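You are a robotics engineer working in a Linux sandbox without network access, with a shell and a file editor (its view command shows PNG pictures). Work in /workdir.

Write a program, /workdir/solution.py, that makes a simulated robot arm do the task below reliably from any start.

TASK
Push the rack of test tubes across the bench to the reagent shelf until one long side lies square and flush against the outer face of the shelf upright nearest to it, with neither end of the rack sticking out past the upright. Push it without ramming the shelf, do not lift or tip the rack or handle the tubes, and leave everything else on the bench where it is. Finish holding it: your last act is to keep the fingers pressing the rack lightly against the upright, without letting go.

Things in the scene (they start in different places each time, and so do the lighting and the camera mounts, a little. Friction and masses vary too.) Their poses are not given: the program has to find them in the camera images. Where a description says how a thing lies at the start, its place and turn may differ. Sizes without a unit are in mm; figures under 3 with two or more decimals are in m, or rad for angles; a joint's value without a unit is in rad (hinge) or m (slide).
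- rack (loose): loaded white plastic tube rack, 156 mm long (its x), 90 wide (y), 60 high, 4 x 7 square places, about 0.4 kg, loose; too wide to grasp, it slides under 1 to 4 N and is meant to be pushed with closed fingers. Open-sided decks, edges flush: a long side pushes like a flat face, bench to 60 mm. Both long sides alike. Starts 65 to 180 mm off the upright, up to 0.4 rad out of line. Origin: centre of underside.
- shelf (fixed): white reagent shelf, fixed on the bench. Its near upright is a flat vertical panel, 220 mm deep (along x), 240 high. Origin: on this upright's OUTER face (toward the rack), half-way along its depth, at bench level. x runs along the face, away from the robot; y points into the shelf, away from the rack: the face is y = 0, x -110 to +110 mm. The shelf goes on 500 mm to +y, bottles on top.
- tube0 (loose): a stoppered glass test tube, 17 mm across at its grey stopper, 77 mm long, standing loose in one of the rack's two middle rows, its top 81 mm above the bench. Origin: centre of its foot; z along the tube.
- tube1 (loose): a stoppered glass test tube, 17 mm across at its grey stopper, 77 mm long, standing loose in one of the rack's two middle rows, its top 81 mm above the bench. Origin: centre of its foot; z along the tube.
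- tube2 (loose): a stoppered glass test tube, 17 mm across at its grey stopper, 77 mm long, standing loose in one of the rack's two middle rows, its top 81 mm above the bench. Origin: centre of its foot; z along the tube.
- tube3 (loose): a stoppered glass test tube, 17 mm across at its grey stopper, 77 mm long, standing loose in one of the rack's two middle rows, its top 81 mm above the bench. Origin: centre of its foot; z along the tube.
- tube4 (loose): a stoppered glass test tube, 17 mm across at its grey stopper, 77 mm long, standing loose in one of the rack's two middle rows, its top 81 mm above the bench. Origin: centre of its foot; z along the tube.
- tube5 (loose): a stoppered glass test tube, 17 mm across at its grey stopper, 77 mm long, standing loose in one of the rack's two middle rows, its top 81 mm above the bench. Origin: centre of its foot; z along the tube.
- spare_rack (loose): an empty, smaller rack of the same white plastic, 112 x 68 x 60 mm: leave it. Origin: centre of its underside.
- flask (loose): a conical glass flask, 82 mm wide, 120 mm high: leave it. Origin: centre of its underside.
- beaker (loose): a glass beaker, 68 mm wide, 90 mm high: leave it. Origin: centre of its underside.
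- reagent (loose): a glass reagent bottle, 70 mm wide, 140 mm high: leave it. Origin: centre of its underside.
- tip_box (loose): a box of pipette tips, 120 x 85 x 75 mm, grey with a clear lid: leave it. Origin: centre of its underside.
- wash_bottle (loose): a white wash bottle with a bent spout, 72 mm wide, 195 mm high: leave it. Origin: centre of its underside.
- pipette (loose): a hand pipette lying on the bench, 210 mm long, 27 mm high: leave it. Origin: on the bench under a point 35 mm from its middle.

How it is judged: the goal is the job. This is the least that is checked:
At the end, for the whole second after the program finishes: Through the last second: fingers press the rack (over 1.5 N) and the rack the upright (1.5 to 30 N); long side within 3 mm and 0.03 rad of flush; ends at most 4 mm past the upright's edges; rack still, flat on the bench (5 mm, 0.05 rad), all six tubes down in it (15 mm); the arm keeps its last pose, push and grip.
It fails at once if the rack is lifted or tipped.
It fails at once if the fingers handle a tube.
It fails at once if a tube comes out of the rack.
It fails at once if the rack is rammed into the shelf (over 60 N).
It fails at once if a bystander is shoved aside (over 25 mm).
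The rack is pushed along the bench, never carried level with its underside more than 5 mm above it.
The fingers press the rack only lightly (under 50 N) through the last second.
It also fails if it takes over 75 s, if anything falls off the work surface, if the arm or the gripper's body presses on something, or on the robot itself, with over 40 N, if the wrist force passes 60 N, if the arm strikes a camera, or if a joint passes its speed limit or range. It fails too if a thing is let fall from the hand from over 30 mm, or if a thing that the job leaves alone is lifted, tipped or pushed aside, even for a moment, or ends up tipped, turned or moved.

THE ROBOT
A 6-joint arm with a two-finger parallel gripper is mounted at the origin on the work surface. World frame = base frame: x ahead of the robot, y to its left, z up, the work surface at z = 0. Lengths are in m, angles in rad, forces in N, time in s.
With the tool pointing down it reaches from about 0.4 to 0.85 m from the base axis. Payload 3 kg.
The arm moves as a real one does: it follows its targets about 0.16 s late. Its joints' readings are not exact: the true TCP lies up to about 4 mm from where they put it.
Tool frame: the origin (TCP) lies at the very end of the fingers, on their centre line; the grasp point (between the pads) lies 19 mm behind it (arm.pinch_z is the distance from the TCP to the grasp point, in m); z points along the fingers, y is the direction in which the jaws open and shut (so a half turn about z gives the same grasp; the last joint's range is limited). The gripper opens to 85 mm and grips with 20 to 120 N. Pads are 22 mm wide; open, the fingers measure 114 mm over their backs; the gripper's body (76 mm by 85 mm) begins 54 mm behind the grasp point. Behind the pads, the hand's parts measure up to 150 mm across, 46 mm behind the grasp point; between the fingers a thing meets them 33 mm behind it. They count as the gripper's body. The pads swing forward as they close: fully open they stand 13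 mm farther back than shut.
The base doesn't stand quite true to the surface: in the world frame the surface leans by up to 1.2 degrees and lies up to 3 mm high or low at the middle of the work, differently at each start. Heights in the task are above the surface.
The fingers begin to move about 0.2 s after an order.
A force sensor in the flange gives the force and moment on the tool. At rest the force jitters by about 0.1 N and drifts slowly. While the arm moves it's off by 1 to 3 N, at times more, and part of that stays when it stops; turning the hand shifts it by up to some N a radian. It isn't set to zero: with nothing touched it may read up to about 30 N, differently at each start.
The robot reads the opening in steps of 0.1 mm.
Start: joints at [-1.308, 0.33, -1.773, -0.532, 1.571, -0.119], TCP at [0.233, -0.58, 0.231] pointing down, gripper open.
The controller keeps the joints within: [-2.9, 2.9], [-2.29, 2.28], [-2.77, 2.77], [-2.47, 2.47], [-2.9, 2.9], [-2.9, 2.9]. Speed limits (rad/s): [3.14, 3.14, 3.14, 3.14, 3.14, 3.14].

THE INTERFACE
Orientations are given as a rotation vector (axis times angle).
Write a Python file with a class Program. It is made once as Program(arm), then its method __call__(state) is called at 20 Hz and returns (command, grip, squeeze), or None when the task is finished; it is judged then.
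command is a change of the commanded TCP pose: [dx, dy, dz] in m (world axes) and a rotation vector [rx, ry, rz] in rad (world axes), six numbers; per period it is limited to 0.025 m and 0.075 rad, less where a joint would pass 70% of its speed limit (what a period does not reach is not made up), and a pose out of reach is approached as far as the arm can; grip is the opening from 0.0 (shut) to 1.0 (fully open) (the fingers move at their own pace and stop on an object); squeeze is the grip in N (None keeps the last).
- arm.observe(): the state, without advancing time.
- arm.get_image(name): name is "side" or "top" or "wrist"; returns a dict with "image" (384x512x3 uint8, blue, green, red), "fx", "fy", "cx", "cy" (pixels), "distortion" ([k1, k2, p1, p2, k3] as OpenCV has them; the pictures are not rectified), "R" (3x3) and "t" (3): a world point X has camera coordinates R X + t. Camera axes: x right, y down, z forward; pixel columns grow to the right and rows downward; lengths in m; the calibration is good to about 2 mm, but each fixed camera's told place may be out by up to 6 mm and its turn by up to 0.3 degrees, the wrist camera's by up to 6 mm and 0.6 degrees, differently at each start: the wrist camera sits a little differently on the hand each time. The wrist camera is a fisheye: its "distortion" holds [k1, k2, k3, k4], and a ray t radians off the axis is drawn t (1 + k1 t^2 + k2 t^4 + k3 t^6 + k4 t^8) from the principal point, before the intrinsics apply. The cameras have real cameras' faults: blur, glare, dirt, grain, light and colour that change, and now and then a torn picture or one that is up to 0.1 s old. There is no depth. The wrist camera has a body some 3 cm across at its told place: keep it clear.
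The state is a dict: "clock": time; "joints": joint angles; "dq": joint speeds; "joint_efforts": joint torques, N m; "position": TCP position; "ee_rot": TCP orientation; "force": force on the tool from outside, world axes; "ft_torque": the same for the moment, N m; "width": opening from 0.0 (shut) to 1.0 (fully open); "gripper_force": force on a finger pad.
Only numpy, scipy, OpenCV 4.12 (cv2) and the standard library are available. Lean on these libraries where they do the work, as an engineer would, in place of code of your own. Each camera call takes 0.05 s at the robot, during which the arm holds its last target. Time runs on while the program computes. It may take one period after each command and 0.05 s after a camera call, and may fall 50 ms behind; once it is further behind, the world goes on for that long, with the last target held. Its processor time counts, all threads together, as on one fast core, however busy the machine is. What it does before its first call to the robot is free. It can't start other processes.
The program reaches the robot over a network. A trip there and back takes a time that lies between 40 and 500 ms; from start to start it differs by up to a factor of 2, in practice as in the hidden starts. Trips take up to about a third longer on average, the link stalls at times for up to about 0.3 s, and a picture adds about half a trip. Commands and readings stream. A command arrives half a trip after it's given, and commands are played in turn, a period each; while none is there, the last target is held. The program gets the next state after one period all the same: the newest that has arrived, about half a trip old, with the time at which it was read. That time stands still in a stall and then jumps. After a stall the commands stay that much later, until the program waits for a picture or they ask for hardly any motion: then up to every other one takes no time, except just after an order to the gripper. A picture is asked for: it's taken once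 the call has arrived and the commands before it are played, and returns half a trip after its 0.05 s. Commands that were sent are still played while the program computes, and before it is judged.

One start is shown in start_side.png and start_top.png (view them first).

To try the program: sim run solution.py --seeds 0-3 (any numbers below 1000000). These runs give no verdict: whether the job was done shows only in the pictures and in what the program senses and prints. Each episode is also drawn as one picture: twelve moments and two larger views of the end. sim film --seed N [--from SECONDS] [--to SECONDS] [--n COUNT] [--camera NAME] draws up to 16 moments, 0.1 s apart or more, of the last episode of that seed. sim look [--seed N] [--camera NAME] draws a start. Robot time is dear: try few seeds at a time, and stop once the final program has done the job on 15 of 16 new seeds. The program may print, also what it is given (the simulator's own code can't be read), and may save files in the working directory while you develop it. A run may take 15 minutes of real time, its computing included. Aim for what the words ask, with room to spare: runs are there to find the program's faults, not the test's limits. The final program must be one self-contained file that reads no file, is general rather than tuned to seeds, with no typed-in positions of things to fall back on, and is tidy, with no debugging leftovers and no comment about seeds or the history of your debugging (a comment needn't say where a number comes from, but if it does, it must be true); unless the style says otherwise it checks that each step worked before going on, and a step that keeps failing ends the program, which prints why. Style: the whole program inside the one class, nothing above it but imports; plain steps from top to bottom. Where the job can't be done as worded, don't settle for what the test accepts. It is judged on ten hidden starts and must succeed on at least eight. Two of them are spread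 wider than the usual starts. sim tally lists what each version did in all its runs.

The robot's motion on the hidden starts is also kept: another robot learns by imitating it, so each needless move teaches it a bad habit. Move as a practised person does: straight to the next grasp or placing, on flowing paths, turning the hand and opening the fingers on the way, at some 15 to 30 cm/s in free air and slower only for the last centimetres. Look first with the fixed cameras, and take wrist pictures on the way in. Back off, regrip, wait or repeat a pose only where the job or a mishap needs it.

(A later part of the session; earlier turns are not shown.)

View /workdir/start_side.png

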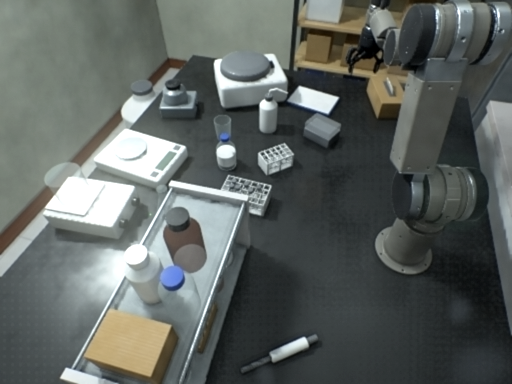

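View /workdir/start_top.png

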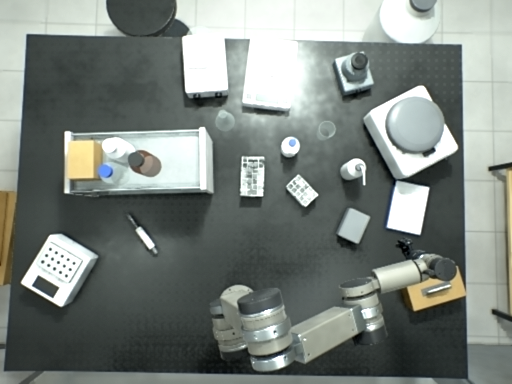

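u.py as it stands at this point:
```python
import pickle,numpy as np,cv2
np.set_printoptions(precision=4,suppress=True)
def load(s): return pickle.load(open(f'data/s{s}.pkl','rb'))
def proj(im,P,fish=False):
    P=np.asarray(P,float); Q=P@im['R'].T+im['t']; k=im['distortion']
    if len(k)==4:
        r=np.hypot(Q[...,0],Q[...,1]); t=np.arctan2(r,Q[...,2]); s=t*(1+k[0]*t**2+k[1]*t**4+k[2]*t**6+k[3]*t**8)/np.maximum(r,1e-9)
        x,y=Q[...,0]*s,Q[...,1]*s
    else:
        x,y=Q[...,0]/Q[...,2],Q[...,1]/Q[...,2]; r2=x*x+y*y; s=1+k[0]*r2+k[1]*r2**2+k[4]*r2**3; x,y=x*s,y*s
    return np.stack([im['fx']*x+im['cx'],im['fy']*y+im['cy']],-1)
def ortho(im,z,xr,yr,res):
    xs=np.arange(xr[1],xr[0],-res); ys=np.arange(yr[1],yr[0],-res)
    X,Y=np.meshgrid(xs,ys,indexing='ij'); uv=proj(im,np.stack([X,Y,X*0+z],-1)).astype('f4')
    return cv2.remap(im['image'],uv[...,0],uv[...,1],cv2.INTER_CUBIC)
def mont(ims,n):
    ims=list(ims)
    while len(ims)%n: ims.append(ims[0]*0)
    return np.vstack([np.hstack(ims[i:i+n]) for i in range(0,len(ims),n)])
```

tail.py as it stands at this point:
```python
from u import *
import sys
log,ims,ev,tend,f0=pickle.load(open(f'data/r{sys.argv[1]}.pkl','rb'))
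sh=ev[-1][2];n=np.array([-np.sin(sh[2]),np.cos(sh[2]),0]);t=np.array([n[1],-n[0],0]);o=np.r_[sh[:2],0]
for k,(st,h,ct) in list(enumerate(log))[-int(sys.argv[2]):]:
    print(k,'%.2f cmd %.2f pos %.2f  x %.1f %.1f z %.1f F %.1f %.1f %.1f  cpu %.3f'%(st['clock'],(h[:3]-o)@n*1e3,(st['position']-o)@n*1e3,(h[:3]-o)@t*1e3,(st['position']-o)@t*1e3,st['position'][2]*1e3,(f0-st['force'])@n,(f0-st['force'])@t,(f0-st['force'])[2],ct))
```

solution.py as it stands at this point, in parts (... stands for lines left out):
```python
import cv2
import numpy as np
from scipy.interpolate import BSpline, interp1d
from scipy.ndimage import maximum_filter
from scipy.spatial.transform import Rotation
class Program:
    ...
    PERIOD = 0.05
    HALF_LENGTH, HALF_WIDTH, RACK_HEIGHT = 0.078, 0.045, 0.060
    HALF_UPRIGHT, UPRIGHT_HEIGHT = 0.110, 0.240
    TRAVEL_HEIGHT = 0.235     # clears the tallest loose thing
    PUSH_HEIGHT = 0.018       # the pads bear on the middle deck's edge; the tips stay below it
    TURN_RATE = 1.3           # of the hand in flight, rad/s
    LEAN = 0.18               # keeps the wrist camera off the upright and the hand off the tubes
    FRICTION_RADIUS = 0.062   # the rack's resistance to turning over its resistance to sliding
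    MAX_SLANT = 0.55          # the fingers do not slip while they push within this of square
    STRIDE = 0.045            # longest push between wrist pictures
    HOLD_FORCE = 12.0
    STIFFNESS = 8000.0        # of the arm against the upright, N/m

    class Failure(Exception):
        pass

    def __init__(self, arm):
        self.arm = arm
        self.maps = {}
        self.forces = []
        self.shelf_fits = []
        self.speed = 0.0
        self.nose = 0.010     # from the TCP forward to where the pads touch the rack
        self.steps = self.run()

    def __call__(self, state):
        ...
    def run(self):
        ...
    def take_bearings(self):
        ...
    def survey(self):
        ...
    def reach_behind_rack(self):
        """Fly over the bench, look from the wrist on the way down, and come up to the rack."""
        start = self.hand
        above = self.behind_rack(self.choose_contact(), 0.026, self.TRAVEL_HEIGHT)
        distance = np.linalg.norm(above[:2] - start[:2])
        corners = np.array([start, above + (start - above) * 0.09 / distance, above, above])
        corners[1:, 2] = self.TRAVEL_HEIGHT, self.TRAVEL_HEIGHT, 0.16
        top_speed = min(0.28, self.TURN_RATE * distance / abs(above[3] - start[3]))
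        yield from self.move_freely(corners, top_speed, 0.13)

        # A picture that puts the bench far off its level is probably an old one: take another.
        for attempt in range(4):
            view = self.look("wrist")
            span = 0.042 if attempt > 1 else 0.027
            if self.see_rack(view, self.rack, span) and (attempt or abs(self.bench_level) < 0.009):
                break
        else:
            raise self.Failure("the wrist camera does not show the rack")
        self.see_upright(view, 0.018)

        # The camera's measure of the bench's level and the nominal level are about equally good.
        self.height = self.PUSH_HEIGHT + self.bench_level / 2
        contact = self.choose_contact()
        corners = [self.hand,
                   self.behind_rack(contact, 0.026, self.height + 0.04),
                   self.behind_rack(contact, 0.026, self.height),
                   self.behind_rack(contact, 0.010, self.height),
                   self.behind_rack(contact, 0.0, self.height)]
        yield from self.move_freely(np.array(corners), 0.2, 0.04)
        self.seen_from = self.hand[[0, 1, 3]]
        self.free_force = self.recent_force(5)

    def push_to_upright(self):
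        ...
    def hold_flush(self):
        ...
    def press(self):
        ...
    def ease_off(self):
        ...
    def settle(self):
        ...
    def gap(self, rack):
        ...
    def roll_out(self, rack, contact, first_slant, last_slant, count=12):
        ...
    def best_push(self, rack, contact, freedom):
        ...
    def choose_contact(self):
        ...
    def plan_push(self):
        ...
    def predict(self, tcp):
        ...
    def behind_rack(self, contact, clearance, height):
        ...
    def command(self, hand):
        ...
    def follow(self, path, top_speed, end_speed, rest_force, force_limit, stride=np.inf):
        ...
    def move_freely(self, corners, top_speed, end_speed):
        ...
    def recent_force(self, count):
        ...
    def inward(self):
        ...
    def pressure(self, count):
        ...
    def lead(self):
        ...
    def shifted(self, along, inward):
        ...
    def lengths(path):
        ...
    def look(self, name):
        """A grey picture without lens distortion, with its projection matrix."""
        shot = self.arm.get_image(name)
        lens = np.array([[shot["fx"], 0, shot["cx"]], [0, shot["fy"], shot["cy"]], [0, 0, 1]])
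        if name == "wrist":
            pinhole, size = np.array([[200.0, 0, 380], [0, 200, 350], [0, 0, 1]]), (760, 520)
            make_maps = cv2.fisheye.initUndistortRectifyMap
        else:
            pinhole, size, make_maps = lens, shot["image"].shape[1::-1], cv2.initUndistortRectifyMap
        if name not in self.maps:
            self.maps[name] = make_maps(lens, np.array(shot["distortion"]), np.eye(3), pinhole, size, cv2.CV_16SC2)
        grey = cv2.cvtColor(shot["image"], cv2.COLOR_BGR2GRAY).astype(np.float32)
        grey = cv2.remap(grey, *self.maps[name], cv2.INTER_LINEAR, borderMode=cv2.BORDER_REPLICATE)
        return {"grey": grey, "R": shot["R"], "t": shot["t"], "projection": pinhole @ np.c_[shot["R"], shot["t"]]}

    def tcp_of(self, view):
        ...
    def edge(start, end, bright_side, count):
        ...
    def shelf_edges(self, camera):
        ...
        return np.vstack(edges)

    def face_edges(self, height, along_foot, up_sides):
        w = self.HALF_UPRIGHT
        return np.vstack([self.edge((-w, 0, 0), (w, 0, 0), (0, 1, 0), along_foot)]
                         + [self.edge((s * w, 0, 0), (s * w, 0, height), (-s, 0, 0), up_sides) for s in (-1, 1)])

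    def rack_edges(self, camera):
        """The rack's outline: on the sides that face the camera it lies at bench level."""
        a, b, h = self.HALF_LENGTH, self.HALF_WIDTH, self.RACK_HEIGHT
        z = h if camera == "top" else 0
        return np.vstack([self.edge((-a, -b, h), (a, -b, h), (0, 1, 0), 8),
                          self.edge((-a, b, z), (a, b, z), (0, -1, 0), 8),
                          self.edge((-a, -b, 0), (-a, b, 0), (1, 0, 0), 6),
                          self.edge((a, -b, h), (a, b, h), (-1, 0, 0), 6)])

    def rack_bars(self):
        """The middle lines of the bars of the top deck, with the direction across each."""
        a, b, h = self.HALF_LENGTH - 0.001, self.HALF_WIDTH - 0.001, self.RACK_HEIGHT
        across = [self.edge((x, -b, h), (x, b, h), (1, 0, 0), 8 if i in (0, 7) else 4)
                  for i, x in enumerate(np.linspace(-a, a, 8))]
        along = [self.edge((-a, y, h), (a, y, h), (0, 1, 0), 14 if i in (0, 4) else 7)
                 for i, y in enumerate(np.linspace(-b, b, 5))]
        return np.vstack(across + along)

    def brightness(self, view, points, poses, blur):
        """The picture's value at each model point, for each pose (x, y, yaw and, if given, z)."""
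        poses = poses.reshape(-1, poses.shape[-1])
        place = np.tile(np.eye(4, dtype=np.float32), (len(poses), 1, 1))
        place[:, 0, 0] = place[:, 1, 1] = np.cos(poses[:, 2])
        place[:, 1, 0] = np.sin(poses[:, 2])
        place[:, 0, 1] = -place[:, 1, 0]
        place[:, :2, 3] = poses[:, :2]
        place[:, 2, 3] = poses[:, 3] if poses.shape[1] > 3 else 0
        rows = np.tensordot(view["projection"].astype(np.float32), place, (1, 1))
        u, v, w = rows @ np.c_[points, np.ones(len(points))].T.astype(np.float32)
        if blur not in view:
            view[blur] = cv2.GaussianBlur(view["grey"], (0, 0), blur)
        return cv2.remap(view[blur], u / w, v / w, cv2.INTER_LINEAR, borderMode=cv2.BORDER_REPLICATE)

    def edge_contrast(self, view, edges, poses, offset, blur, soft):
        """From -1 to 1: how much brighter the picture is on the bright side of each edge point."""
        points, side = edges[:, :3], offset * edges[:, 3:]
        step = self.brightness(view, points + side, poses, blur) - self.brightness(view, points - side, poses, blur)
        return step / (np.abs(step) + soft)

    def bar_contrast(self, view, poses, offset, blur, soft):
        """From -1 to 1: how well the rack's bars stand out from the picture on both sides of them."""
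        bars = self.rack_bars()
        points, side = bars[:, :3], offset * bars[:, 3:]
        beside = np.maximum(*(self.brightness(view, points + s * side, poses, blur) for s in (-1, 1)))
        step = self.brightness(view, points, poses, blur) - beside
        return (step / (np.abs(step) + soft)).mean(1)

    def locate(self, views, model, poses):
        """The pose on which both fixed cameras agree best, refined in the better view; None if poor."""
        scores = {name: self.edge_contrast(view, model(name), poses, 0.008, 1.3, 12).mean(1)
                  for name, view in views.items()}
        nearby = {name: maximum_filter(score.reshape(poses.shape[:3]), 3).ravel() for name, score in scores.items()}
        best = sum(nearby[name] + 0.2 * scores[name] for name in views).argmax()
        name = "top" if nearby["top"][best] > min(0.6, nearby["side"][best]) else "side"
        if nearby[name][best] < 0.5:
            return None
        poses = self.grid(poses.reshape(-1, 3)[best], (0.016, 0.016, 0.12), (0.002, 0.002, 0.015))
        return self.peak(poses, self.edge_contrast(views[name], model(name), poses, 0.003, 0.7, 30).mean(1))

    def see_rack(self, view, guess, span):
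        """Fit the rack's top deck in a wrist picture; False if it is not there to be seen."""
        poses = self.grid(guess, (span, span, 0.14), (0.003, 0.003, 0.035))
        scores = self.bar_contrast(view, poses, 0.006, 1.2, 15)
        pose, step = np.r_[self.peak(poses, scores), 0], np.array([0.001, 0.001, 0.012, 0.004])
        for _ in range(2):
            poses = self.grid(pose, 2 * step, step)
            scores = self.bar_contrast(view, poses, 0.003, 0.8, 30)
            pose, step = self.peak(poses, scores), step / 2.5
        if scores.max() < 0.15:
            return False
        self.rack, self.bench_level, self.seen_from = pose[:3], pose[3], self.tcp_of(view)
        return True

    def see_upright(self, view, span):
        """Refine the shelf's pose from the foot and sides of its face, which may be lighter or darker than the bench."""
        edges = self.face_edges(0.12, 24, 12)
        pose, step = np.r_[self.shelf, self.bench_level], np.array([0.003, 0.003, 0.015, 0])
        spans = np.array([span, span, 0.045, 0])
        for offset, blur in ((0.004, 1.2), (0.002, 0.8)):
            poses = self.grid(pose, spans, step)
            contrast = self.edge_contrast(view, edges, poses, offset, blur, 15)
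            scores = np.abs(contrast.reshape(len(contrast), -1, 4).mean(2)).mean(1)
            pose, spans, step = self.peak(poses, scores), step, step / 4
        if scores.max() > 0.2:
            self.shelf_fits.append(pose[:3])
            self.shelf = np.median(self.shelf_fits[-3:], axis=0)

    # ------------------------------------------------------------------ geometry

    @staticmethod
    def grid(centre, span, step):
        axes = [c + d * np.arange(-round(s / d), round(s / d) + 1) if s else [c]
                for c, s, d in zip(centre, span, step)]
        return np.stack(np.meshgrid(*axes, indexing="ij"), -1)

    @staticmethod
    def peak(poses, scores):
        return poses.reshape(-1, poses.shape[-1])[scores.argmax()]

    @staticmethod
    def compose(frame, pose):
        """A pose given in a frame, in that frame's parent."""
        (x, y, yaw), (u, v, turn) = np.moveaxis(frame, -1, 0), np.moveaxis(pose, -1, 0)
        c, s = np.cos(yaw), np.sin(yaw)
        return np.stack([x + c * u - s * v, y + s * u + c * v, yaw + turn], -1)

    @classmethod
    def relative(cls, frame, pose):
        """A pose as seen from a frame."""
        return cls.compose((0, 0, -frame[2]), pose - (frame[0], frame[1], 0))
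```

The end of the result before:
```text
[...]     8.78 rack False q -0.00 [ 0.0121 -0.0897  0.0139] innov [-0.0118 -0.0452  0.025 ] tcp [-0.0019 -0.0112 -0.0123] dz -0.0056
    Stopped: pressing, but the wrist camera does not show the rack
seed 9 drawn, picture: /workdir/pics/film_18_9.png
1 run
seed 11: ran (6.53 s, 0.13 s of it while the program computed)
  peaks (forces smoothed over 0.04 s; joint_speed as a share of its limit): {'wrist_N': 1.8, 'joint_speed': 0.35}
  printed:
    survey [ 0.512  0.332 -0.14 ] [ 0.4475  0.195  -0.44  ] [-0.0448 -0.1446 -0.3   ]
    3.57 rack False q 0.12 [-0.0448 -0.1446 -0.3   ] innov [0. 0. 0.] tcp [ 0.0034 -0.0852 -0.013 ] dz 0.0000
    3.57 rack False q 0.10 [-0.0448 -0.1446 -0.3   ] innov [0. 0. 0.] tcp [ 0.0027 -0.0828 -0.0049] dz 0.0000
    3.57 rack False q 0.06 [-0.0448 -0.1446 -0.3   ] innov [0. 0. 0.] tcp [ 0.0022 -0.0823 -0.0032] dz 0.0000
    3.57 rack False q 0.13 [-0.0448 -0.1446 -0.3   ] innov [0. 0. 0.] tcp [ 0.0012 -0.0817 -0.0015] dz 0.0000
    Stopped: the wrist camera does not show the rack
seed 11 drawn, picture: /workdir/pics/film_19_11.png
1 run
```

```bash
cd /workdir; cat > show.py <<'E'
from u import *
import sys
from solution import Program
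p=Program(None);out=[]
def pts(img,im,P,pose,dz,col):
    c,s=np.cos(pose[2]),np.sin(pose[2])
    for q in proj(im,np.stack([pose[0]+c*P[:,0]-s*P[:,1],pose[1]+s*P[:,0]+c*P[:,1],P[:,2]+dz],-1)): cv2.circle(img,tuple(int(round(x)) for x in q),1,col,-1)
for sd in sys.argv[1:]:
    log,ims,ev,tend,f0=pickle.load(open(f'data/r{sd}.pkl','rb'))
    R=[e for e in ev if e[0]=='rack']
    for e in [R[0],R[min(2,len(R)-1)],R[-1]]:
        im=ims[e[1]][2];img=im['image'].copy()
        pts(img,im,np.array([[x,y,.06] for x in(-.077,.077) for y in(-.044,.044)]),e[3],e[4],(0,0,255))
        w=[x for x in ev if x[0]=='wall' and x[1]==e[1]]
        pts(img,im,p.face_edges(.12,6,3),w[0][2] if w else e[2],e[4],(0,255,0))
        cv2.putText(img,sd,(5,20),0,.7,(0,255,255),2);out.append(img)
cv2.imwrite('m.png',mont(out,3))
E
python3 show.py 0 6 9 11; python3 tail.py 0 250 | head -110
```

View /workdir/m.png

```text
85 4.88 cmd -188.82 pos -206.32  x 36.9 43.9 z 18.9 F 0.3 -0.1 -0.0  cpu 0.000
86 4.93 cmd -185.60 pos -202.82  x 35.5 42.7 z 18.8 F -0.8 -0.4 -0.2  cpu 0.001
87 4.98 cmd -182.38 pos -199.69  x 34.1 41.5 z 18.7 F 0.2 -0.5 -0.5  cpu 0.001
88 5.03 cmd -179.15 pos -196.63  x 32.8 40.2 z 18.6 F 0.9 -0.7 -0.9  cpu 0.000
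89 5.08 cmd -175.74 pos -193.45  x 32.0 38.8 z 18.5 F 0.5 -0.2 -0.3  cpu 0.032
90 5.28 cmd -172.32 pos -181.75  x 31.2 33.9 z 18.4 F -0.2 0.2 -0.4  cpu 0.000
91 5.33 cmd -168.91 pos -180.48  x 30.5 33.3 z 18.4 F 0.0 -0.1 0.3  cpu 0.000
92 5.38 cmd -165.51 pos -179.44  x 29.7 33.0 z 18.4 F 0.7 -0.0 -0.5  cpu 0.000
93 5.42 cmd -162.10 pos -177.76  x 28.8 32.6 z 18.6 F 1.0 0.1 0.6  cpu 0.000
94 5.47 cmd -158.70 pos -175.50  x 28.0 32.1 z 18.8 F 0.5 0.1 0.4  cpu 0.000
95 5.53 cmd -155.31 pos -172.84  x 27.2 31.5 z 18.9 F 1.2 -0.1 -0.6  cpu 0.000
96 5.58 cmd -151.92 pos -169.83  x 26.3 30.8 z 18.8 F 0.9 0.1 -1.0  cpu 0.000
97 5.62 cmd -148.55 pos -166.43  x 25.3 30.0 z 18.7 F 0.4 0.3 -0.5  cpu 0.035
98 5.82 cmd -145.18 pos -154.77  x 24.4 27.0 z 18.6 F -0.1 0.4 -0.7  cpu 0.000
99 5.87 cmd -141.81 pos -153.44  x 23.4 26.7 z 18.6 F 0.2 -0.2 -0.9  cpu 0.000
100 5.92 cmd -138.45 pos -152.34  x 22.5 26.4 z 18.5 F 1.4 -0.4 -1.0  cpu 0.000
101 5.96 cmd -135.08 pos -151.02  x 21.5 26.0 z 18.6 F 1.0 -0.3 -0.9  cpu 0.001
102 6.02 cmd -131.72 pos -148.48  x 20.6 25.4 z 18.6 F 0.4 0.3 -0.9  cpu 0.000
103 6.07 cmd -128.35 pos -145.75  x 19.6 24.6 z 18.6 F 0.0 -0.1 -1.0  cpu 0.000
104 6.12 cmd -124.98 pos -142.73  x 18.6 23.7 z 18.6 F 0.5 0.3 -0.7  cpu 0.000
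105 6.17 cmd -121.60 pos -139.53  x 17.7 22.8 z 18.5 F 0.6 0.3 -1.2  cpu 0.028
106 6.35 cmd -118.56 pos -128.16  x 16.9 19.5 z 18.5 F -0.2 0.5 -1.1  cpu 0.002
107 6.40 cmd -115.85 pos -126.60  x 16.2 19.1 z 18.5 F 0.2 0.4 -0.6  cpu 0.000
108 6.45 cmd -113.44 pos -125.54  x 15.6 18.8 z 18.5 F 0.6 0.4 -0.8  cpu 0.000
109 6.50 cmd -111.30 pos -123.88  x 15.1 18.4 z 18.6 F 0.9 0.9 -0.7  cpu 0.000
110 6.55 cmd -109.39 pos -121.73  x 14.6 17.8 z 18.6 F 1.1 1.0 -0.6  cpu 0.000
111 6.60 cmd -107.69 pos -119.25  x 14.1 17.2 z 18.6 F 0.9 0.5 -0.9  cpu 0.000
112 6.65 cmd -106.17 pos -116.76  x 13.8 16.5 z 18.6 F 0.3 0.0 -0.6  cpu 0.000
113 6.69 cmd -104.83 pos -114.77  x 13.4 16.0 z 18.6 F -0.1 -0.3 -0.9  cpu 0.000
114 6.75 cmd -103.63 pos -112.18  x 13.1 15.3 z 18.6 F 0.1 0.6 -0.9  cpu 0.000
115 6.79 cmd -102.56 pos -110.51  x 12.9 14.9 z 18.6 F 0.4 0.9 -0.6  cpu 0.000
116 6.85 cmd -101.61 pos -108.39  x 12.6 14.3 z 18.5 F 0.1 0.1 -0.8  cpu 0.000
117 6.90 cmd -100.76 pos -106.82  x 12.4 14.0 z 18.6 F 0.2 0.9 -1.9  cpu 0.000
118 6.95 cmd -100.01 pos -105.39  x 12.2 13.6 z 18.6 F 0.3 0.9 -1.2  cpu 0.000
119 7.00 cmd -99.34 pos -104.10  x 12.1 13.3 z 18.6 F 0.1 0.9 -0.7  cpu 0.000
120 7.05 cmd -98.74 pos -102.97  x 11.9 13.0 z 18.6 F 0.8 0.7 -1.0  cpu 0.000
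121 7.10 cmd -98.21 pos -101.97  x 11.8 12.8 z 18.6 F -0.1 0.9 -1.1  cpu 0.000
122 7.15 cmd -97.73 pos -101.08  x 11.7 12.5 z 18.6 F 0.1 0.8 -1.3  cpu 0.000
123 7.20 cmd -97.31 pos -100.27  x 11.6 12.3 z 18.6 F -0.4 0.6 -0.7  cpu 0.000
124 7.25 cmd -96.92 pos -99.58  x 11.5 12.1 z 18.6 F 0.1 0.5 -0.1  cpu 0.001
125 7.30 cmd -96.54 pos -98.91  x 11.4 12.0 z 18.6 F 0.5 0.3 -0.5  cpu 0.001
126 7.35 cmd -96.15 pos -98.39  x 11.3 11.8 z 18.6 F 0.6 0.7 -1.0  cpu 0.000
127 7.40 cmd -95.76 pos -97.88  x 11.2 11.7 z 18.6 F 0.8 1.0 -1.2  cpu 0.000
128 7.45 cmd -95.37 pos -97.40  x 11.1 11.6 z 18.6 F 1.0 0.8 -0.7  cpu 0.000
129 7.50 cmd -94.98 pos -96.98  x 11.0 11.5 z 18.6 F 0.8 0.7 -1.0  cpu 0.000
130 7.55 cmd -94.59 pos -96.57  x 10.9 11.4 z 18.6 F 0.4 0.7 -1.0  cpu 0.000
131 7.60 cmd -94.34 pos -96.30  x 10.9 11.4 z 18.6 F 3.4 0.7 -1.4  cpu 0.000
132 7.65 cmd -94.09 pos -96.24  x 10.9 11.3 z 18.6 F 4.8 0.9 -1.9  cpu 0.000
133 7.70 cmd -93.84 pos -96.22  x 10.9 11.3 z 18.6 F 5.7 1.2 -2.4  cpu 0.000
134 7.75 cmd -94.18 pos -96.18  x 10.9 11.3 z 18.6 F 7.6 1.6 -3.0  cpu 0.000
135 7.80 cmd -94.18 pos -96.15  x 10.9 11.4 z 18.6 F 8.9 1.6 -3.9  cpu 0.000
136 7.85 cmd -94.18 pos -96.13  x 10.9 11.4 z 18.5 F 10.5 1.7 -4.8  cpu 0.000
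137 7.90 cmd -94.18 pos -96.10  x 10.9 11.4 z 18.5 F 10.9 2.0 -5.3  cpu 0.000
138 7.95 cmd -94.18 pos -96.11  x 10.9 11.4 z 18.5 F 11.0 2.0 -5.2  cpu 0.000
139 8.00 cmd -94.18 pos -96.11  x 10.9 11.4 z 18.6 F 11.0 2.1 -5.3  cpu 0.001
140 8.05 cmd -94.18 pos -96.06  x 10.9 11.4 z 18.6 F 10.9 2.1 -5.1  cpu 0.000
141 8.10 cmd -94.18 pos -96.08  x 10.9 11.3 z 18.5 F 10.8 2.0 -5.3  cpu 0.000
142 8.15 cmd -94.18 pos -96.10  x 10.9 11.4 z 18.6 F 10.9 2.1 -5.3  cpu 0.000
143 8.20 cmd -94.18 pos -96.10  x 10.9 11.4 z 18.6 F 11.1 2.0 -5.2  cpu 0.000
144 8.25 cmd -94.02 pos -96.11  x 11.3 11.4 z 18.6 F 11.1 2.1 -5.4  cpu 0.023
145 8.44 cmd -93.86 pos -96.11  x 11.7 11.4 z 18.6 F 11.0 2.3 -5.2  cpu 0.000
146 8.49 cmd -93.70 pos -96.10  x 12.0 11.4 z 18.6 F 11.1 2.0 -5.1  cpu 0.000
147 8.54 cmd -93.54 pos -96.09  x 12.4 11.4 z 18.5 F 11.0 2.1 -5.3  cpu 0.001
148 8.59 cmd -93.38 pos -96.11  x 12.8 11.4 z 18.5 F 11.0 2.1 -5.2  cpu 0.001
149 8.64 cmd -94.07 pos -96.07  x 12.8 11.4 z 18.6 F 11.1 2.3 -5.2  cpu 0.000
150 8.69 cmd -94.07 pos -96.11  x 12.8 11.4 z 18.5 F 11.0 2.2 -5.3  cpu 0.000
151 8.74 cmd -94.07 pos -96.07  x 12.8 11.3 z 18.4 F 10.4 0.1 -7.4  cpu 0.000
152 8.79 cmd -94.07 pos -96.08  x 12.8 11.2 z 18.1 F 8.6 -1.6 -6.0  cpu 0.000
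153 8.84 cmd -94.07 pos -96.09  x 12.8 11.1 z 18.0 F 7.8 -1.6 -5.9  cpu 0.000
154 8.89 cmd -94.07 pos -96.08  x 12.8 11.1 z 17.9 F 7.5 -1.5 -5.7  cpu 0.000
155 8.94 cmd -94.07 pos -96.09  x 12.8 11.1 z 17.9 F 7.3 -1.6 -5.2  cpu 0.000
156 8.99 cmd -94.07 pos -96.06  x 12.8 11.1 z 17.9 F 7.2 -1.5 -5.5  cpu 0.000
157 9.04 cmd -94.07 pos -96.08  x 12.8 11.1 z 17.9 F 7.2 -1.5 -5.5  cpu 0.000
158 9.09 cmd -94.07 pos -96.08  x 12.8 11.1 z 17.9 F 7.2 -1.4 -5.5  cpu 0.001
159 9.14 cmd -94.07 pos -96.06  x 12.8 11.0 z 17.8 F 7.1 -1.5 -5.6  cpu 0.000
160 9.19 cmd -93.47 pos -96.07  x 12.8 11.1 z 17.9 F 7.4 -1.4 -5.5  cpu 0.000
161 9.24 cmd -93.47 pos -96.12  x 12.8 11.1 z 17.9 F 7.3 -1.4 -5.5  cpu 0.000
162 9.29 cmd -93.47 pos -96.09  x 12.8 11.1 z 17.9 F 7.3 -1.7 -5.4  cpu 0.000
163 9.34 cmd -93.47 pos -96.09  x 12.8 11.1 z 17.9 F 7.3 -1.6 -5.4  cpu 0.000
164 9.38 cmd -93.47 pos -96.10  x 12.8 11.1 z 17.9 F 7.1 -1.6 -5.4  cpu 0.000
165 9.44 cmd -93.47 pos -96.09  x 12.8 11.1 z 17.9 F 7.3 -1.4 -5.7  cpu 0.000
166 9.45 cmd -93.47 pos -96.07  x 12.8 11.1 z 17.9 F 7.3 -1.5 -5.4  cpu 0.000
167 9.54 cmd -93.47 pos -96.09  x 12.8 11.1 z 17.9 F 7.3 -1.5 -5.4  cpu 0.000
168 9.59 cmd -93.47 pos -96.06  x 12.8 11.1 z 17.9 F 7.3 -1.3 -5.6  cpu 0.000
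169 9.64 cmd -93.47 pos -96.06  x 12.8 11.1 z 17.9 F 7.4 -1.3 -5.6  cpu 0.000
170 9.69 cmd -94.08 pos -96.08  x 12.8 11.1 z 17.9 F 7.2 -1.2 -5.6  cpu 0.000
171 9.74 cmd -94.08 pos -96.08  x 12.8 11.1 z 17.9 F 7.4 -0.8 -5.6  cpu 0.000
172 9.79 cmd -94.08 pos -96.09  x 12.8 11.1 z 17.9 F 7.3 -1.1 -5.6  cpu 0.000
173 9.84 cmd -94.08 pos -96.11  x 12.8 11.1 z 17.9 F 7.5 -1.2 -5.7  cpu 0.000
174 9.89 cmd -94.08 pos -96.07  x 12.8 11.1 z 17.9 F 7.6 -1.0 -5.6  cpu 0.000
175 9.94 cmd -94.08 pos -96.09  x 12.8 11.1 z 17.9 F 7.4 -1.2 -5.6  cpu 0.000
176 9.99 cmd -94.08 pos -96.07  x 12.8 11.1 z 17.9 F 7.4 -1.1 -5.7  cpu 0.000
177 10.04 cmd -94.08 pos -96.08  x 12.8 11.0 z 17.9 F 7.5 -1.0 -5.7  cpu 0.000
178 10.08 cmd -94.08 pos -96.09  x 12.8 11.1 z 17.9 F 7.3 -1.2 -5.6  cpu 0.000
179 10.14 cmd -94.08 pos -96.07  x 12.8 11.1 z 17.9 F 7.4 -1.0 -5.7  cpu 0.000
180 10.19 cmd -93.50 pos -96.06  x 12.8 11.1 z 17.9 F 7.2 -1.3 -5.8  cpu 0.000
181 10.24 cmd -93.50 pos -96.07  x 12.8 11.1 z 17.9 F 7.5 -1.2 -5.8  cpu 0.000
182 10.29 cmd -93.50 pos -96.11  x 12.8 11.1 z 17.9 F 7.6 -1.2 -5.6  cpu 0.000
183 10.34 cmd -93.50 pos -96.08  x 12.8 11.1 z 17.9 F 7.4 -1.2 -5.6  cpu 0.000
184 10.39 cmd -93.50 pos -96.08  x 12.8 11.1 z 17.9 F 7.4 -1.2 -5.4  cpu 0.000
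185 10.44 cmd -93.50 pos -96.06  x 12.8 11.1 z 17.9 F 7.3 -1.1 -5.8  cpu 0.000
186 10.49 cmd -93.50 pos -96.06  x 12.8 11.1 z 17.9 F 7.6 -1.1 -5.6  cpu 0.000
187 10.54 cmd -93.50 pos -96.08  x 12.8 11.1 z 17.9 F 7.4 -1.2 -5.7  cpu 0.000
188 10.59 cmd -93.50 pos -96.08  x 12.8 11.1 z 17.9 F 7.3 -1.3 -5.8  cpu 0.000
189 10.64 cmd -93.50 pos -96.07  x 12.8 11.0 z 17.9 F 7.5 -1.0 -5.6  cpu 0.000
190 10.69 cmd -94.09 pos -96.09  x 12.8 11.1 z 17.9 F 7.3 -1.1 -5.8  cpu 0.000
191 10.73 cmd -94.09 pos -96.11  x 12.8 11.1 z 17.9 F 7.4 -1.1 -5.4  cpu 0.000
192 10.79 cmd -94.09 pos -96.07  x 12.8 11.1 z 17.9 F 7.4 -1.1 -5.6  cpu 0.000
193 10.84 cmd -94.09 pos -96.09  x 12.8 11.1 z 17.9 F 7.4 -1.2 -5.7  cpu 0.000
194 10.89 cmd -94.09 pos -96.08  x 12.8 11.1 z 17.9 F 7.5 -1.1 -5.9  cpu 0.000
Exception ignored on flushing sys.stdout:
BrokenPipeError: [Errno 32] Broken pipe
```

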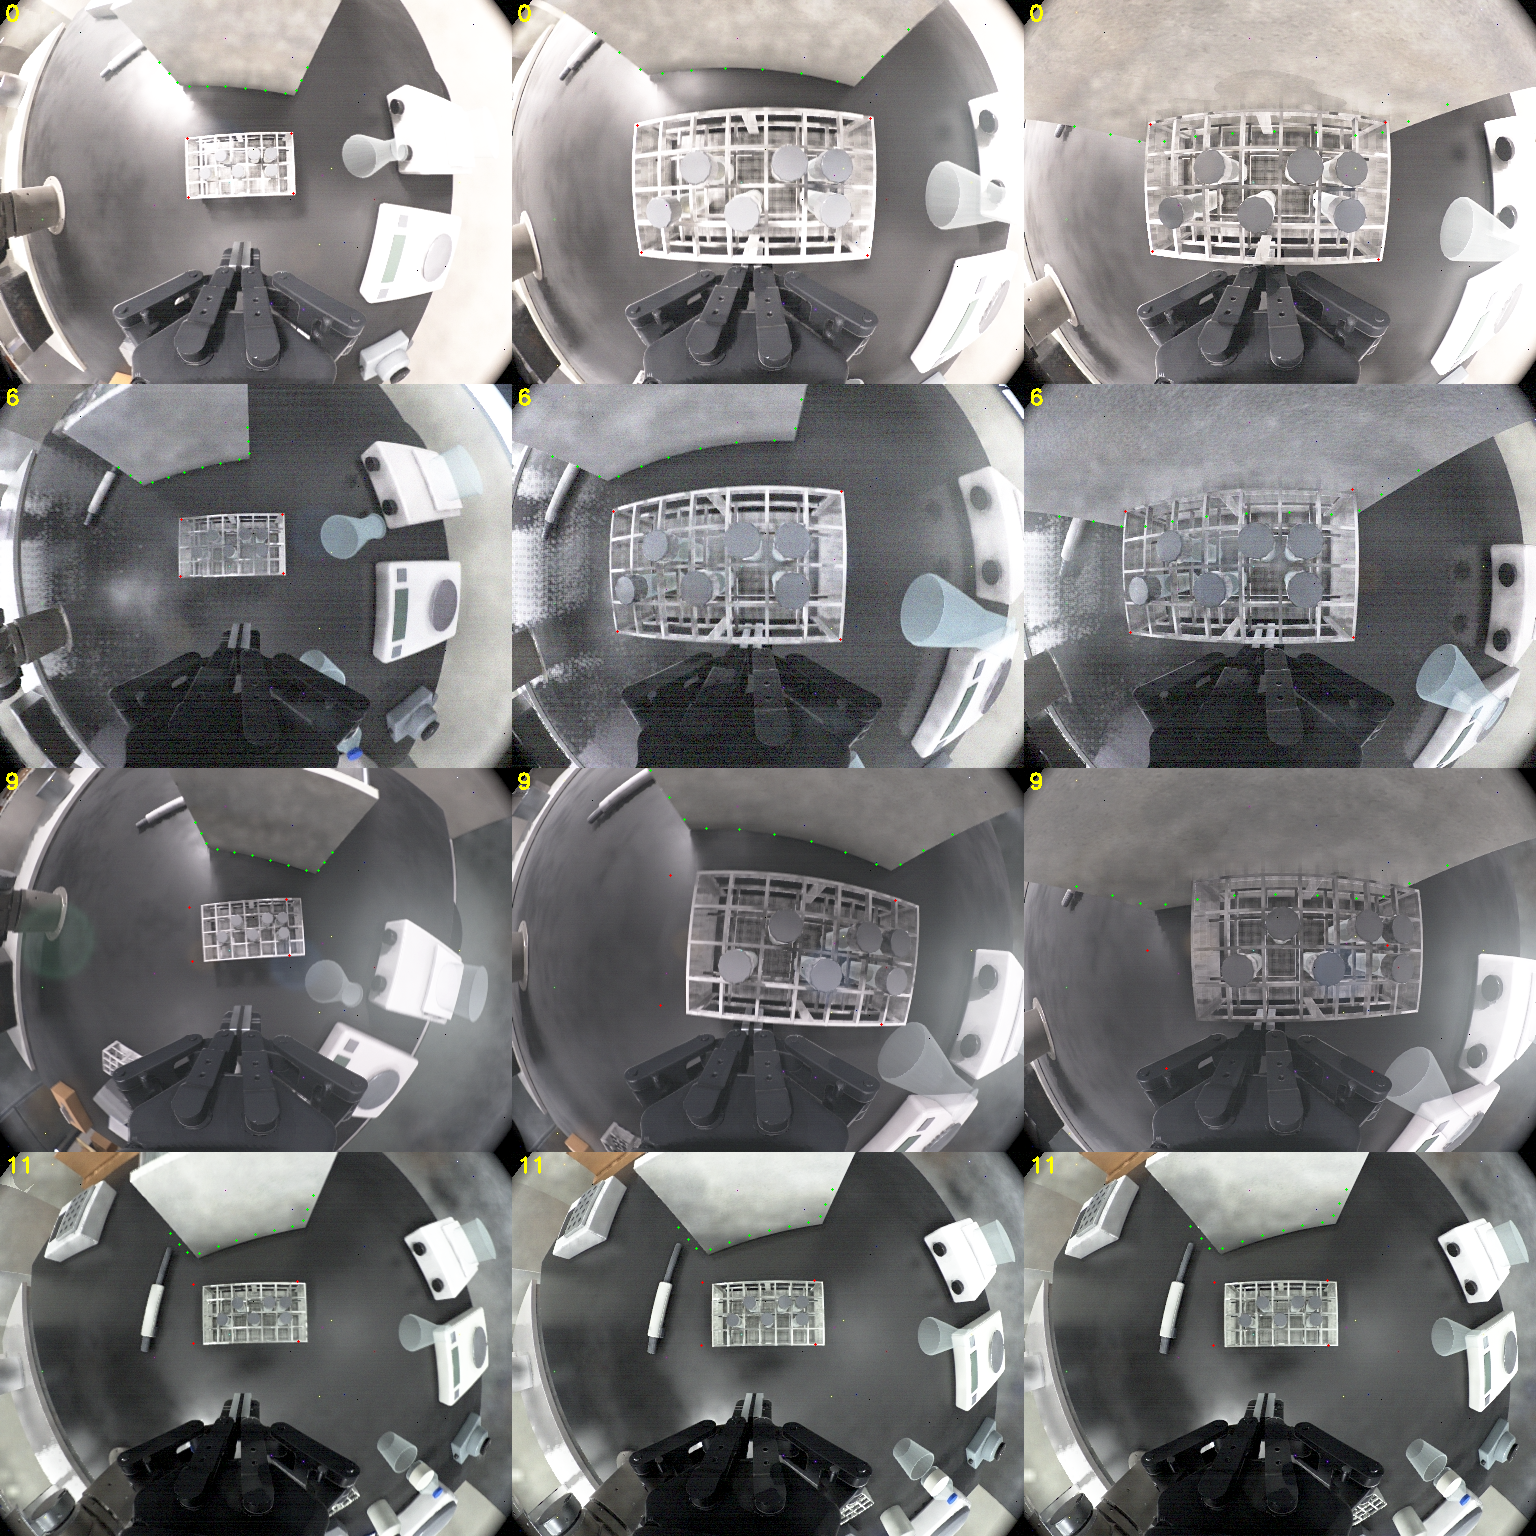

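```bash
cd /workdir; python3 - <<'E'
s=open('solution.py').read()
a=s.index("    def rack_edges("); b=s.index("    # ------------------------------------------------------------------ geometry")
s=s[:a]+'''    def rack_edges(self, camera):
        """The rack's outline: on the sides that face a fixed camera it lies at bench level."""
        a, b, h = self.HALF_LENGTH, self.HALF_WIDTH, self.RACK_HEIGHT
        left, near = {"top": (h, 0), "side": (0, 0), "wrist": (h, h)}[camera]
        along, across = (21, 16) if camera == "wrist" else (8, 6)
        return np.vstack([self.edge((-a, -b, h), (a, -b, h), (0, 1, 0), along),
                          self.edge((-a, b, left), (a, b, left), (0, -1, 0), along),
                          self.edge((-a, -b, near), (-a, b, near), (1, 0, 0), across),
                          self.edge((a, -b, h), (a, b, h), (-1, 0, 0), across)])

    def rack_bars(self):
        """The middle lines of the top deck's inner bars, with the direction across each."""
        a, b, h = self.HALF_LENGTH - 0.001, self.HALF_WIDTH - 0.001, self.RACK_HEIGHT
        return np.vstack([self.edge((x, -b, h), (x, b, h), (1, 0, 0), 4) for x in np.linspace(-a, a, 8)[1:-1]]
                         + [self.edge((-a, y, h), (a, y, h), (0, 1, 0), 7) for y in np.linspace(-b, b, 5)[1:-1]])

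    @staticmethod
    def contrast(image, view, edges, poses, bright_at, dark_at, soft):
        """From -1 to 1, for each pose and edge point: how the image differs between two offsets from the edge.

        A pose is (x, y, yaw), or (x, y, yaw, z, tilt about x, tilt about y).
        """
        poses = poses.reshape(-1, poses.shape[-1])
        poses = np.pad(poses, ((0, 0), (0, 6 - poses.shape[1])))
        place = np.zeros((len(poses), 4, 4), np.float32)
        place[:, :3, :3] = Rotation.from_euler("zxy", poses[:, [2, 4, 5]]).as_matrix()
        place[:, :3, 3], place[:, 3, 3] = poses[:, [0, 1, 3]], 1
        rows = np.tensordot(view["projection"].astype(np.float32), place, (1, 1))
        values = []
        for offset in (bright_at, dark_at):
            points = np.c_[edges[:, :3] + offset * edges[:, 3:], np.ones(len(edges))]
            u, v, w = rows @ points.T.astype(np.float32)
            values.append(cv2.remap(image, u / w, v / w, cv2.INTER_LINEAR, borderMode=cv2.BORDER_REPLICATE))
        step = values[0] - values[1]
        return step / (np.abs(step) + soft)

    def locate(self, views, model, poses):
        """The pose on which both fixed cameras agree best, refined in the better view; None if poor."""
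        def score(name, poses, offset, blur, soft):
            image = cv2.GaussianBlur(views[name]["grey"], (0, 0), blur)
            return self.contrast(image, views[name], model(name), poses, offset, -offset, soft).mean(1)

        scores = {name: score(name, poses, 0.008, 1.3, 12) for name in views}
        nearby = {name: maximum_filter(scores[name].reshape(poses.shape[:3]), 3).ravel() for name in views}
        best = sum(nearby[name] + 0.2 * scores[name] for name in views).argmax()
        name = "top" if nearby["top"][best] > min(0.6, nearby["side"][best]) else "side"
        if nearby[name][best] < 0.5:
            return None
        poses = self.grid(poses.reshape(-1, 3)[best], (0.016, 0.016, 0.12), (0.002, 0.002, 0.015))
        return self.peak(poses, score(name, poses, 0.003, 0.7, 30))

    def see_rack(self, view, guess, span):
        """Fit the rack's top deck in a wrist picture; False if it is not there to be seen."""
        rim, bars = self.rack_edges("wrist"), self.rack_bars()
        depth = (view["projection"] @ np.r_[guess[:2], self.RACK_HEIGHT, 1])[2]
        pixels_per_mm = self.WRIST_FOCUS / depth / 1000
        sharp, smooth = (cv2.GaussianBlur(view["grey"], (0, 0), max(mm * pixels_per_mm, 0.6)) for mm in (0.5, 1.5))
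        texture = np.abs(sharp - cv2.blur(sharp, (7, 7)))
        texture = np.log(cv2.GaussianBlur(texture, (0, 0), 2.5 * pixels_per_mm) + 1)

        def outline(poses):
            busy_inside = self.contrast(texture, view, rim[::2], poses, 0.005, -0.009, 0.5)
            bright_rim = self.contrast(smooth, view, rim[::2], poses, 0.002, -0.005, 15)
            return (busy_inside + bright_rim).mean(1) / 2

        def detail(poses):
            bright_rim = self.contrast(sharp, view, rim, poses, 0.001, -0.001, 40)
            bright_bars = np.minimum(*(self.contrast(sharp, view, bars, poses, 0, d, 30) for d in (-0.003, 0.003)))
            return bright_rim.mean(1) + bright_bars.mean(1) / 2

        poses = self.grid(guess, (span, span, 0.14), (0.003, 0.003, 0.035))
        pose = np.r_[self.peak(poses, outline(poses)), self.bench]
        pose = self.climb(detail, pose, (0.0015, 0.0015, 0.02, 0.025 * depth, 0.01, 0.01))
        self.q = (outline(pose)[0], detail(pose)[0])
        if detail(pose)[0] < 0.12 or outline(pose)[0] < 0.25:
            return False
        self.rack, self.bench, self.seen_from = pose[:3], pose[3:], self.tcp_of(view)
        return True

    def see_upright(self, view, span):
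        """Refine the shelf's pose from its face, which may be lighter or darker than the bench."""
        edges = self.face_edges(0.10, 24, 8)
        image = cv2.GaussianBlur(view["grey"], (0, 0), 1.0)

        def score(poses, offset=0.002):
            steps = self.contrast(image, view, edges, poses, offset, -offset, 25)
            return np.abs(steps.reshape(len(steps), -1, 4).mean(2)).mean(1)

        (dx, dy), (level, tilt_x, tilt_y) = self.shelf[:2] - self.rack[:2], self.bench
        pose = np.r_[self.shelf, level + tilt_x * dy - tilt_y * dx, tilt_x, tilt_y]
        poses = self.grid(pose, (span, span, 0.06, 0, 0, 0), (0.003, 0.003, 0.02, 0, 0, 0))
        pose = self.climb(score, self.peak(poses, score(poses, 0.004)), (0.002, 0.002, 0.012, 0, 0, 0))
        self.q = (score(pose)[0], pose)
        if score(pose)[0] > 0.15:
            self.shelf = pose[:3]

    def climb(self, score, pose, spread):
        """The nearby pose with the best score, by the cross-entropy method."""
        spread = np.array(spread)
        for _ in range(6):
            poses = pose + spread * self.random.standard_normal((200, 6))
            elite = poses[np.argsort(score(poses))[-20:]]
            pose, spread = elite.mean(0), 0.7 * elite.std(0) + 0.3 * spread
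        return pose

'''+s[b:]
s=s.replace("[[200.0, 0, 380], [0, 200, 350], [0, 0, 1]]","[[self.WRIST_FOCUS, 0, 380], [0, self.WRIST_FOCUS, 350], [0, 0, 1]]")
s=s.replace("    STIFFNESS =","    WRIST_FOCUS = 200.0       # of the rectified wrist pictures, pixels\n    STIFFNESS =")
s=s.replace("        self.shelf_fits = []\n","        self.random = np.random.default_rng(0)\n        self.bench = np.zeros(3)   # its level under the rack and its tilt about x and y\n")
s=s.replace("self.bench_level","self.bench[0]")
open('solution.py','w').write(s)
E
cat > t3.py <<'E'
from u import *
import sys,time
from solution import Program
class A:
    def get_image(s,n): return s.im
for sd in sys.argv[1:]:
    log,ims,ev,tend,f0=pickle.load(open(f'data/r{sd}.pkl','rb'))
    a=A();p=Program(a);p.state=log[0][0];a.im=ims[0][2]
    if ims[0][1]=='wrist': p.take_bearings()
    else: a.im=load(0)['ims'][4][1];p.take_bearings()
    p.shelf,p.rack=ev[0][2:4];print('seed',sd,p.shelf,p.rack);first=True
    for e in ev:
        if e[0]!='rack': continue
        a.im=ims[e[1]][2];v=p.look('wrist');t=time.process_time()
        tcp=p.tcp_of(v)
        if first or ims[e[1]][3]['position'][2]>.1: g=ev[0][3];sp=.027
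        else:
            if fresh: p.seen_from=p.compose(p.rack,(p.relative(p.rack,tcp)[0],-.055,0))
            g=p.predict(tcp)[0];sp=.015
        fresh=sp>.02;first=False
        ok=p.see_rack(v,g,sp);q=p.q;t=time.process_time()-t
        if not fresh: p.nose=-p.relative(p.rack,tcp)[1]-.045
        print('  ',ok,np.array(q).round(2),p.rack,p.bench,'innov',p.relative(g,p.rack),'%.3f'%t,end=' ')
        if p.gap(p.relative(p.shelf,p.rack))>.035:
            p.see_upright(v,.018 if fresh else .009);print('wall %.2f'%p.q[0],p.q[1][:3])
        else: print('rel',p.relative(p.shelf,p.rack))
E
OMP_NUM_THREADS=1 OPENBLAS_NUM_THREADS=1 python3 t3.py 3 0 6 9 11
```

```text
seed 3 [0.498 0.216 0.085] [ 0.5547 -0.0018 -0.245 ]
   True [0.85 0.78] [ 0.5514 -0.0009 -0.2381] [ 0.0024  0.0045 -0.0033] innov [-0.0034  0.0001  0.0069] 0.046 wall 0.43 [0.4962 0.2138 0.1059]
   True [0.84 0.92] [ 0.5529  0.0141 -0.2009] [ 0.0002  0.0059 -0.0125] innov [ 0.0005 -0.0004 -0.0149] 0.042 wall 0.36 [0.5039 0.2164 0.1033]
   True [0.85 0.93] [ 0.5525  0.0406 -0.1257] [ 0.0006  0.0008 -0.0154] innov [ 0.0005 -0.0003  0.0006] 0.043 wall 0.39 [0.4967 0.2165 0.0984]
   True [0.85 0.92] [ 0.5494  0.0677 -0.0584] [ 0.0006  0.0049 -0.018 ] innov [ 0.0005 -0.0002  0.0044] 0.038 wall 0.40 [0.4954 0.2162 0.0894]
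   True [0.84 0.95] [0.5448 0.0946 0.0168] [ 0.0007  0.0065 -0.0172] innov [0.0001 0.0001 0.0088] 0.042 wall 0.42 [0.4978 0.2161 0.095 ]
   True [0.83 0.93] [0.5374 0.121  0.0566] [ 0.0006  0.0067 -0.0142] innov [ 0.0011 -0.0002  0.002 ] 0.043 wall 0.48 [0.4983 0.2162 0.0949]
   True [0.81 0.84] [0.526  0.1498 0.0912] [ 0.0004  0.005  -0.0128] innov [-0.0004 -0.0002  0.0084] 0.044 rel [ 0.0212 -0.0688 -0.0036]
   True [0.69 0.66] [0.516  0.1721 0.095 ] [-0.0001 -0.001  -0.0074] innov [ 0.0002 -0.0009 -0.0112] 0.041 rel [ 0.0134 -0.0456  0.0001]
seed 0 [ 0.558  0.216 -0.155] [0.5764 0.0636 0.03  ]
   True [0.82 0.71] [0.5693 0.054  0.0486] [0.0061 0.0087 0.0064] innov [-0.0074 -0.0094  0.0186] 0.052 wall 0.59 [ 0.5511  0.2056 -0.1463]
   True [0.81 0.89] [0.5689 0.0653 0.0267] [0.0042 0.0049 0.0094] innov [-0.0001 -0.0049 -0.0205] 0.038 wall 0.48 [ 0.555   0.2063 -0.1104]
   True [0.81 0.89] [ 0.5656  0.0928 -0.0047] [0.0043 0.003  0.0072] innov [-0.0001 -0.0002  0.0038] 0.043 wall 0.60 [ 0.5544  0.2064 -0.1228]
   True [0.79 0.87] [ 0.5634  0.1203 -0.0421] [0.0045 0.0033 0.0117] innov [ 0.0002  0.     -0.0005] 0.040 rel [ 0.0194 -0.0843  0.0807]
   True [0.69 0.63] [ 0.5617  0.1594 -0.14  ] [0.0042 0.0041 0.0186] innov [ 0.0009 -0.0011 -0.0322] 0.045 rel [ 0.0129 -0.0458 -0.0172]
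seed 6 [ 0.524  0.242 -0.045] [ 0.5745  0.0673 -0.165 ]
   True [0.8  0.69] [ 0.5757  0.0648 -0.1649] [0.0051 0.0041 0.011 ] innov [ 0.0016 -0.0023  0.0001] 0.075 wall 0.62 [ 0.5211  0.2368 -0.0314]
   True [0.77 0.81] [ 0.5749  0.0783 -0.1133] [0.0042 0.0053 0.0185] innov [-0.0001 -0.0014 -0.0104] 0.039 wall 0.59 [ 0.5225  0.238  -0.02  ]
   True [0.78 0.83] [ 0.5647  0.1163 -0.0746] [0.0045 0.0024 0.0178] innov [ 0.0031 -0.0006 -0.0021] 0.044 wall 0.62 [ 0.5233  0.2388 -0.0197]
   True [0.77 0.8 ] [ 0.5514  0.1585 -0.0241] [0.0049 0.0029 0.018 ] innov [0.0003 0.0003 0.0071] 0.043 rel [ 0.0296 -0.0797 -0.0044]
   True [0.58 0.56] [ 0.5346  0.1936 -0.0242] [ 0.0049 -0.0051  0.0184] innov [-0.0004 -0.0013  0.0058] 0.045 rel [ 0.0122 -0.045  -0.0045]
seed 9 [0.586 0.25  0.055] [0.6298 0.108  0.4   ]
   True [0.83 0.72] [0.6218 0.1028 0.4254] [-0.0012  0.0064  0.0082] innov [-0.0093 -0.0016  0.0254] 0.075 wall 0.44 [0.5812 0.2474 0.0773]
   True [0.8  0.87] [0.619  0.1142 0.3358] [-0.003   0.0046  0.0126] innov [-0.0021 -0.0011 -0.0009] 0.033 wall 0.45 [0.5824 0.2474 0.0884]
   True [0.79 0.78] [0.6191 0.1399 0.195 ] [-0.0033  0.0003  0.0129] innov [-0.0013  0.0008  0.0003] 0.034 wall 0.44 [0.5828 0.2475 0.0899]
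   True [0.79 0.75] [0.6231 0.1622 0.0936] [-0.0037 -0.0015  0.0095] innov [-0.0013  0.0006  0.0019] 0.043 wall 0.47 [0.5843 0.2473 0.0961]
   True [0.62 0.4 ] [0.6315 0.2041 0.098 ] [-0.0045  0.0056  0.0137] innov [-0.0078  0.0025  0.1662] 0.044 rel [ 0.0429 -0.0474  0.0019]
   True [0.58 0.37] [0.6311 0.2062 0.0773] [-0.0036  0.0004  0.0091] innov [-0.0003  0.0021 -0.0207] 0.046 rel [ 0.0426 -0.0454 -0.0188]
   True [0.57 0.36] [0.631  0.2062 0.0792] [-0.0036  0.0041  0.0147] innov [-0.      0.0001  0.0019] 0.040 rel [ 0.0425 -0.0453 -0.0169]
seed 11 [ 0.512  0.332 -0.14 ] [ 0.4475  0.195  -0.44  ]
   True [0.83 0.74] [ 0.4598  0.188  -0.4278] [-0.007  -0.0001  0.0019] innov [ 0.0141 -0.0011  0.0122] 0.082 wall 0.65 [ 0.521   0.3266 -0.1236]
   True [0.84 0.76] [ 0.4596  0.1882 -0.43  ] [-0.0074  0.0009  0.0004] innov [ 0.0138 -0.001   0.01  ] 0.057 wall 0.66 [ 0.5212  0.3269 -0.1272]
   True [0.84 0.73] [ 0.4599  0.1878 -0.4295] [-0.0074 -0.0022 -0.0033] innov [ 0.0143 -0.0012  0.0105] 0.053 wall 0.66 [ 0.5215  0.327  -0.127 ]
   True [0.83 0.76] [ 0.4601  0.1881 -0.429 ] [-0.0077 -0.0039 -0.0097] innov [ 0.0144 -0.0009  0.011 ] 0.057 wall 0.66 [ 0.5215  0.3272 -0.1326]
```

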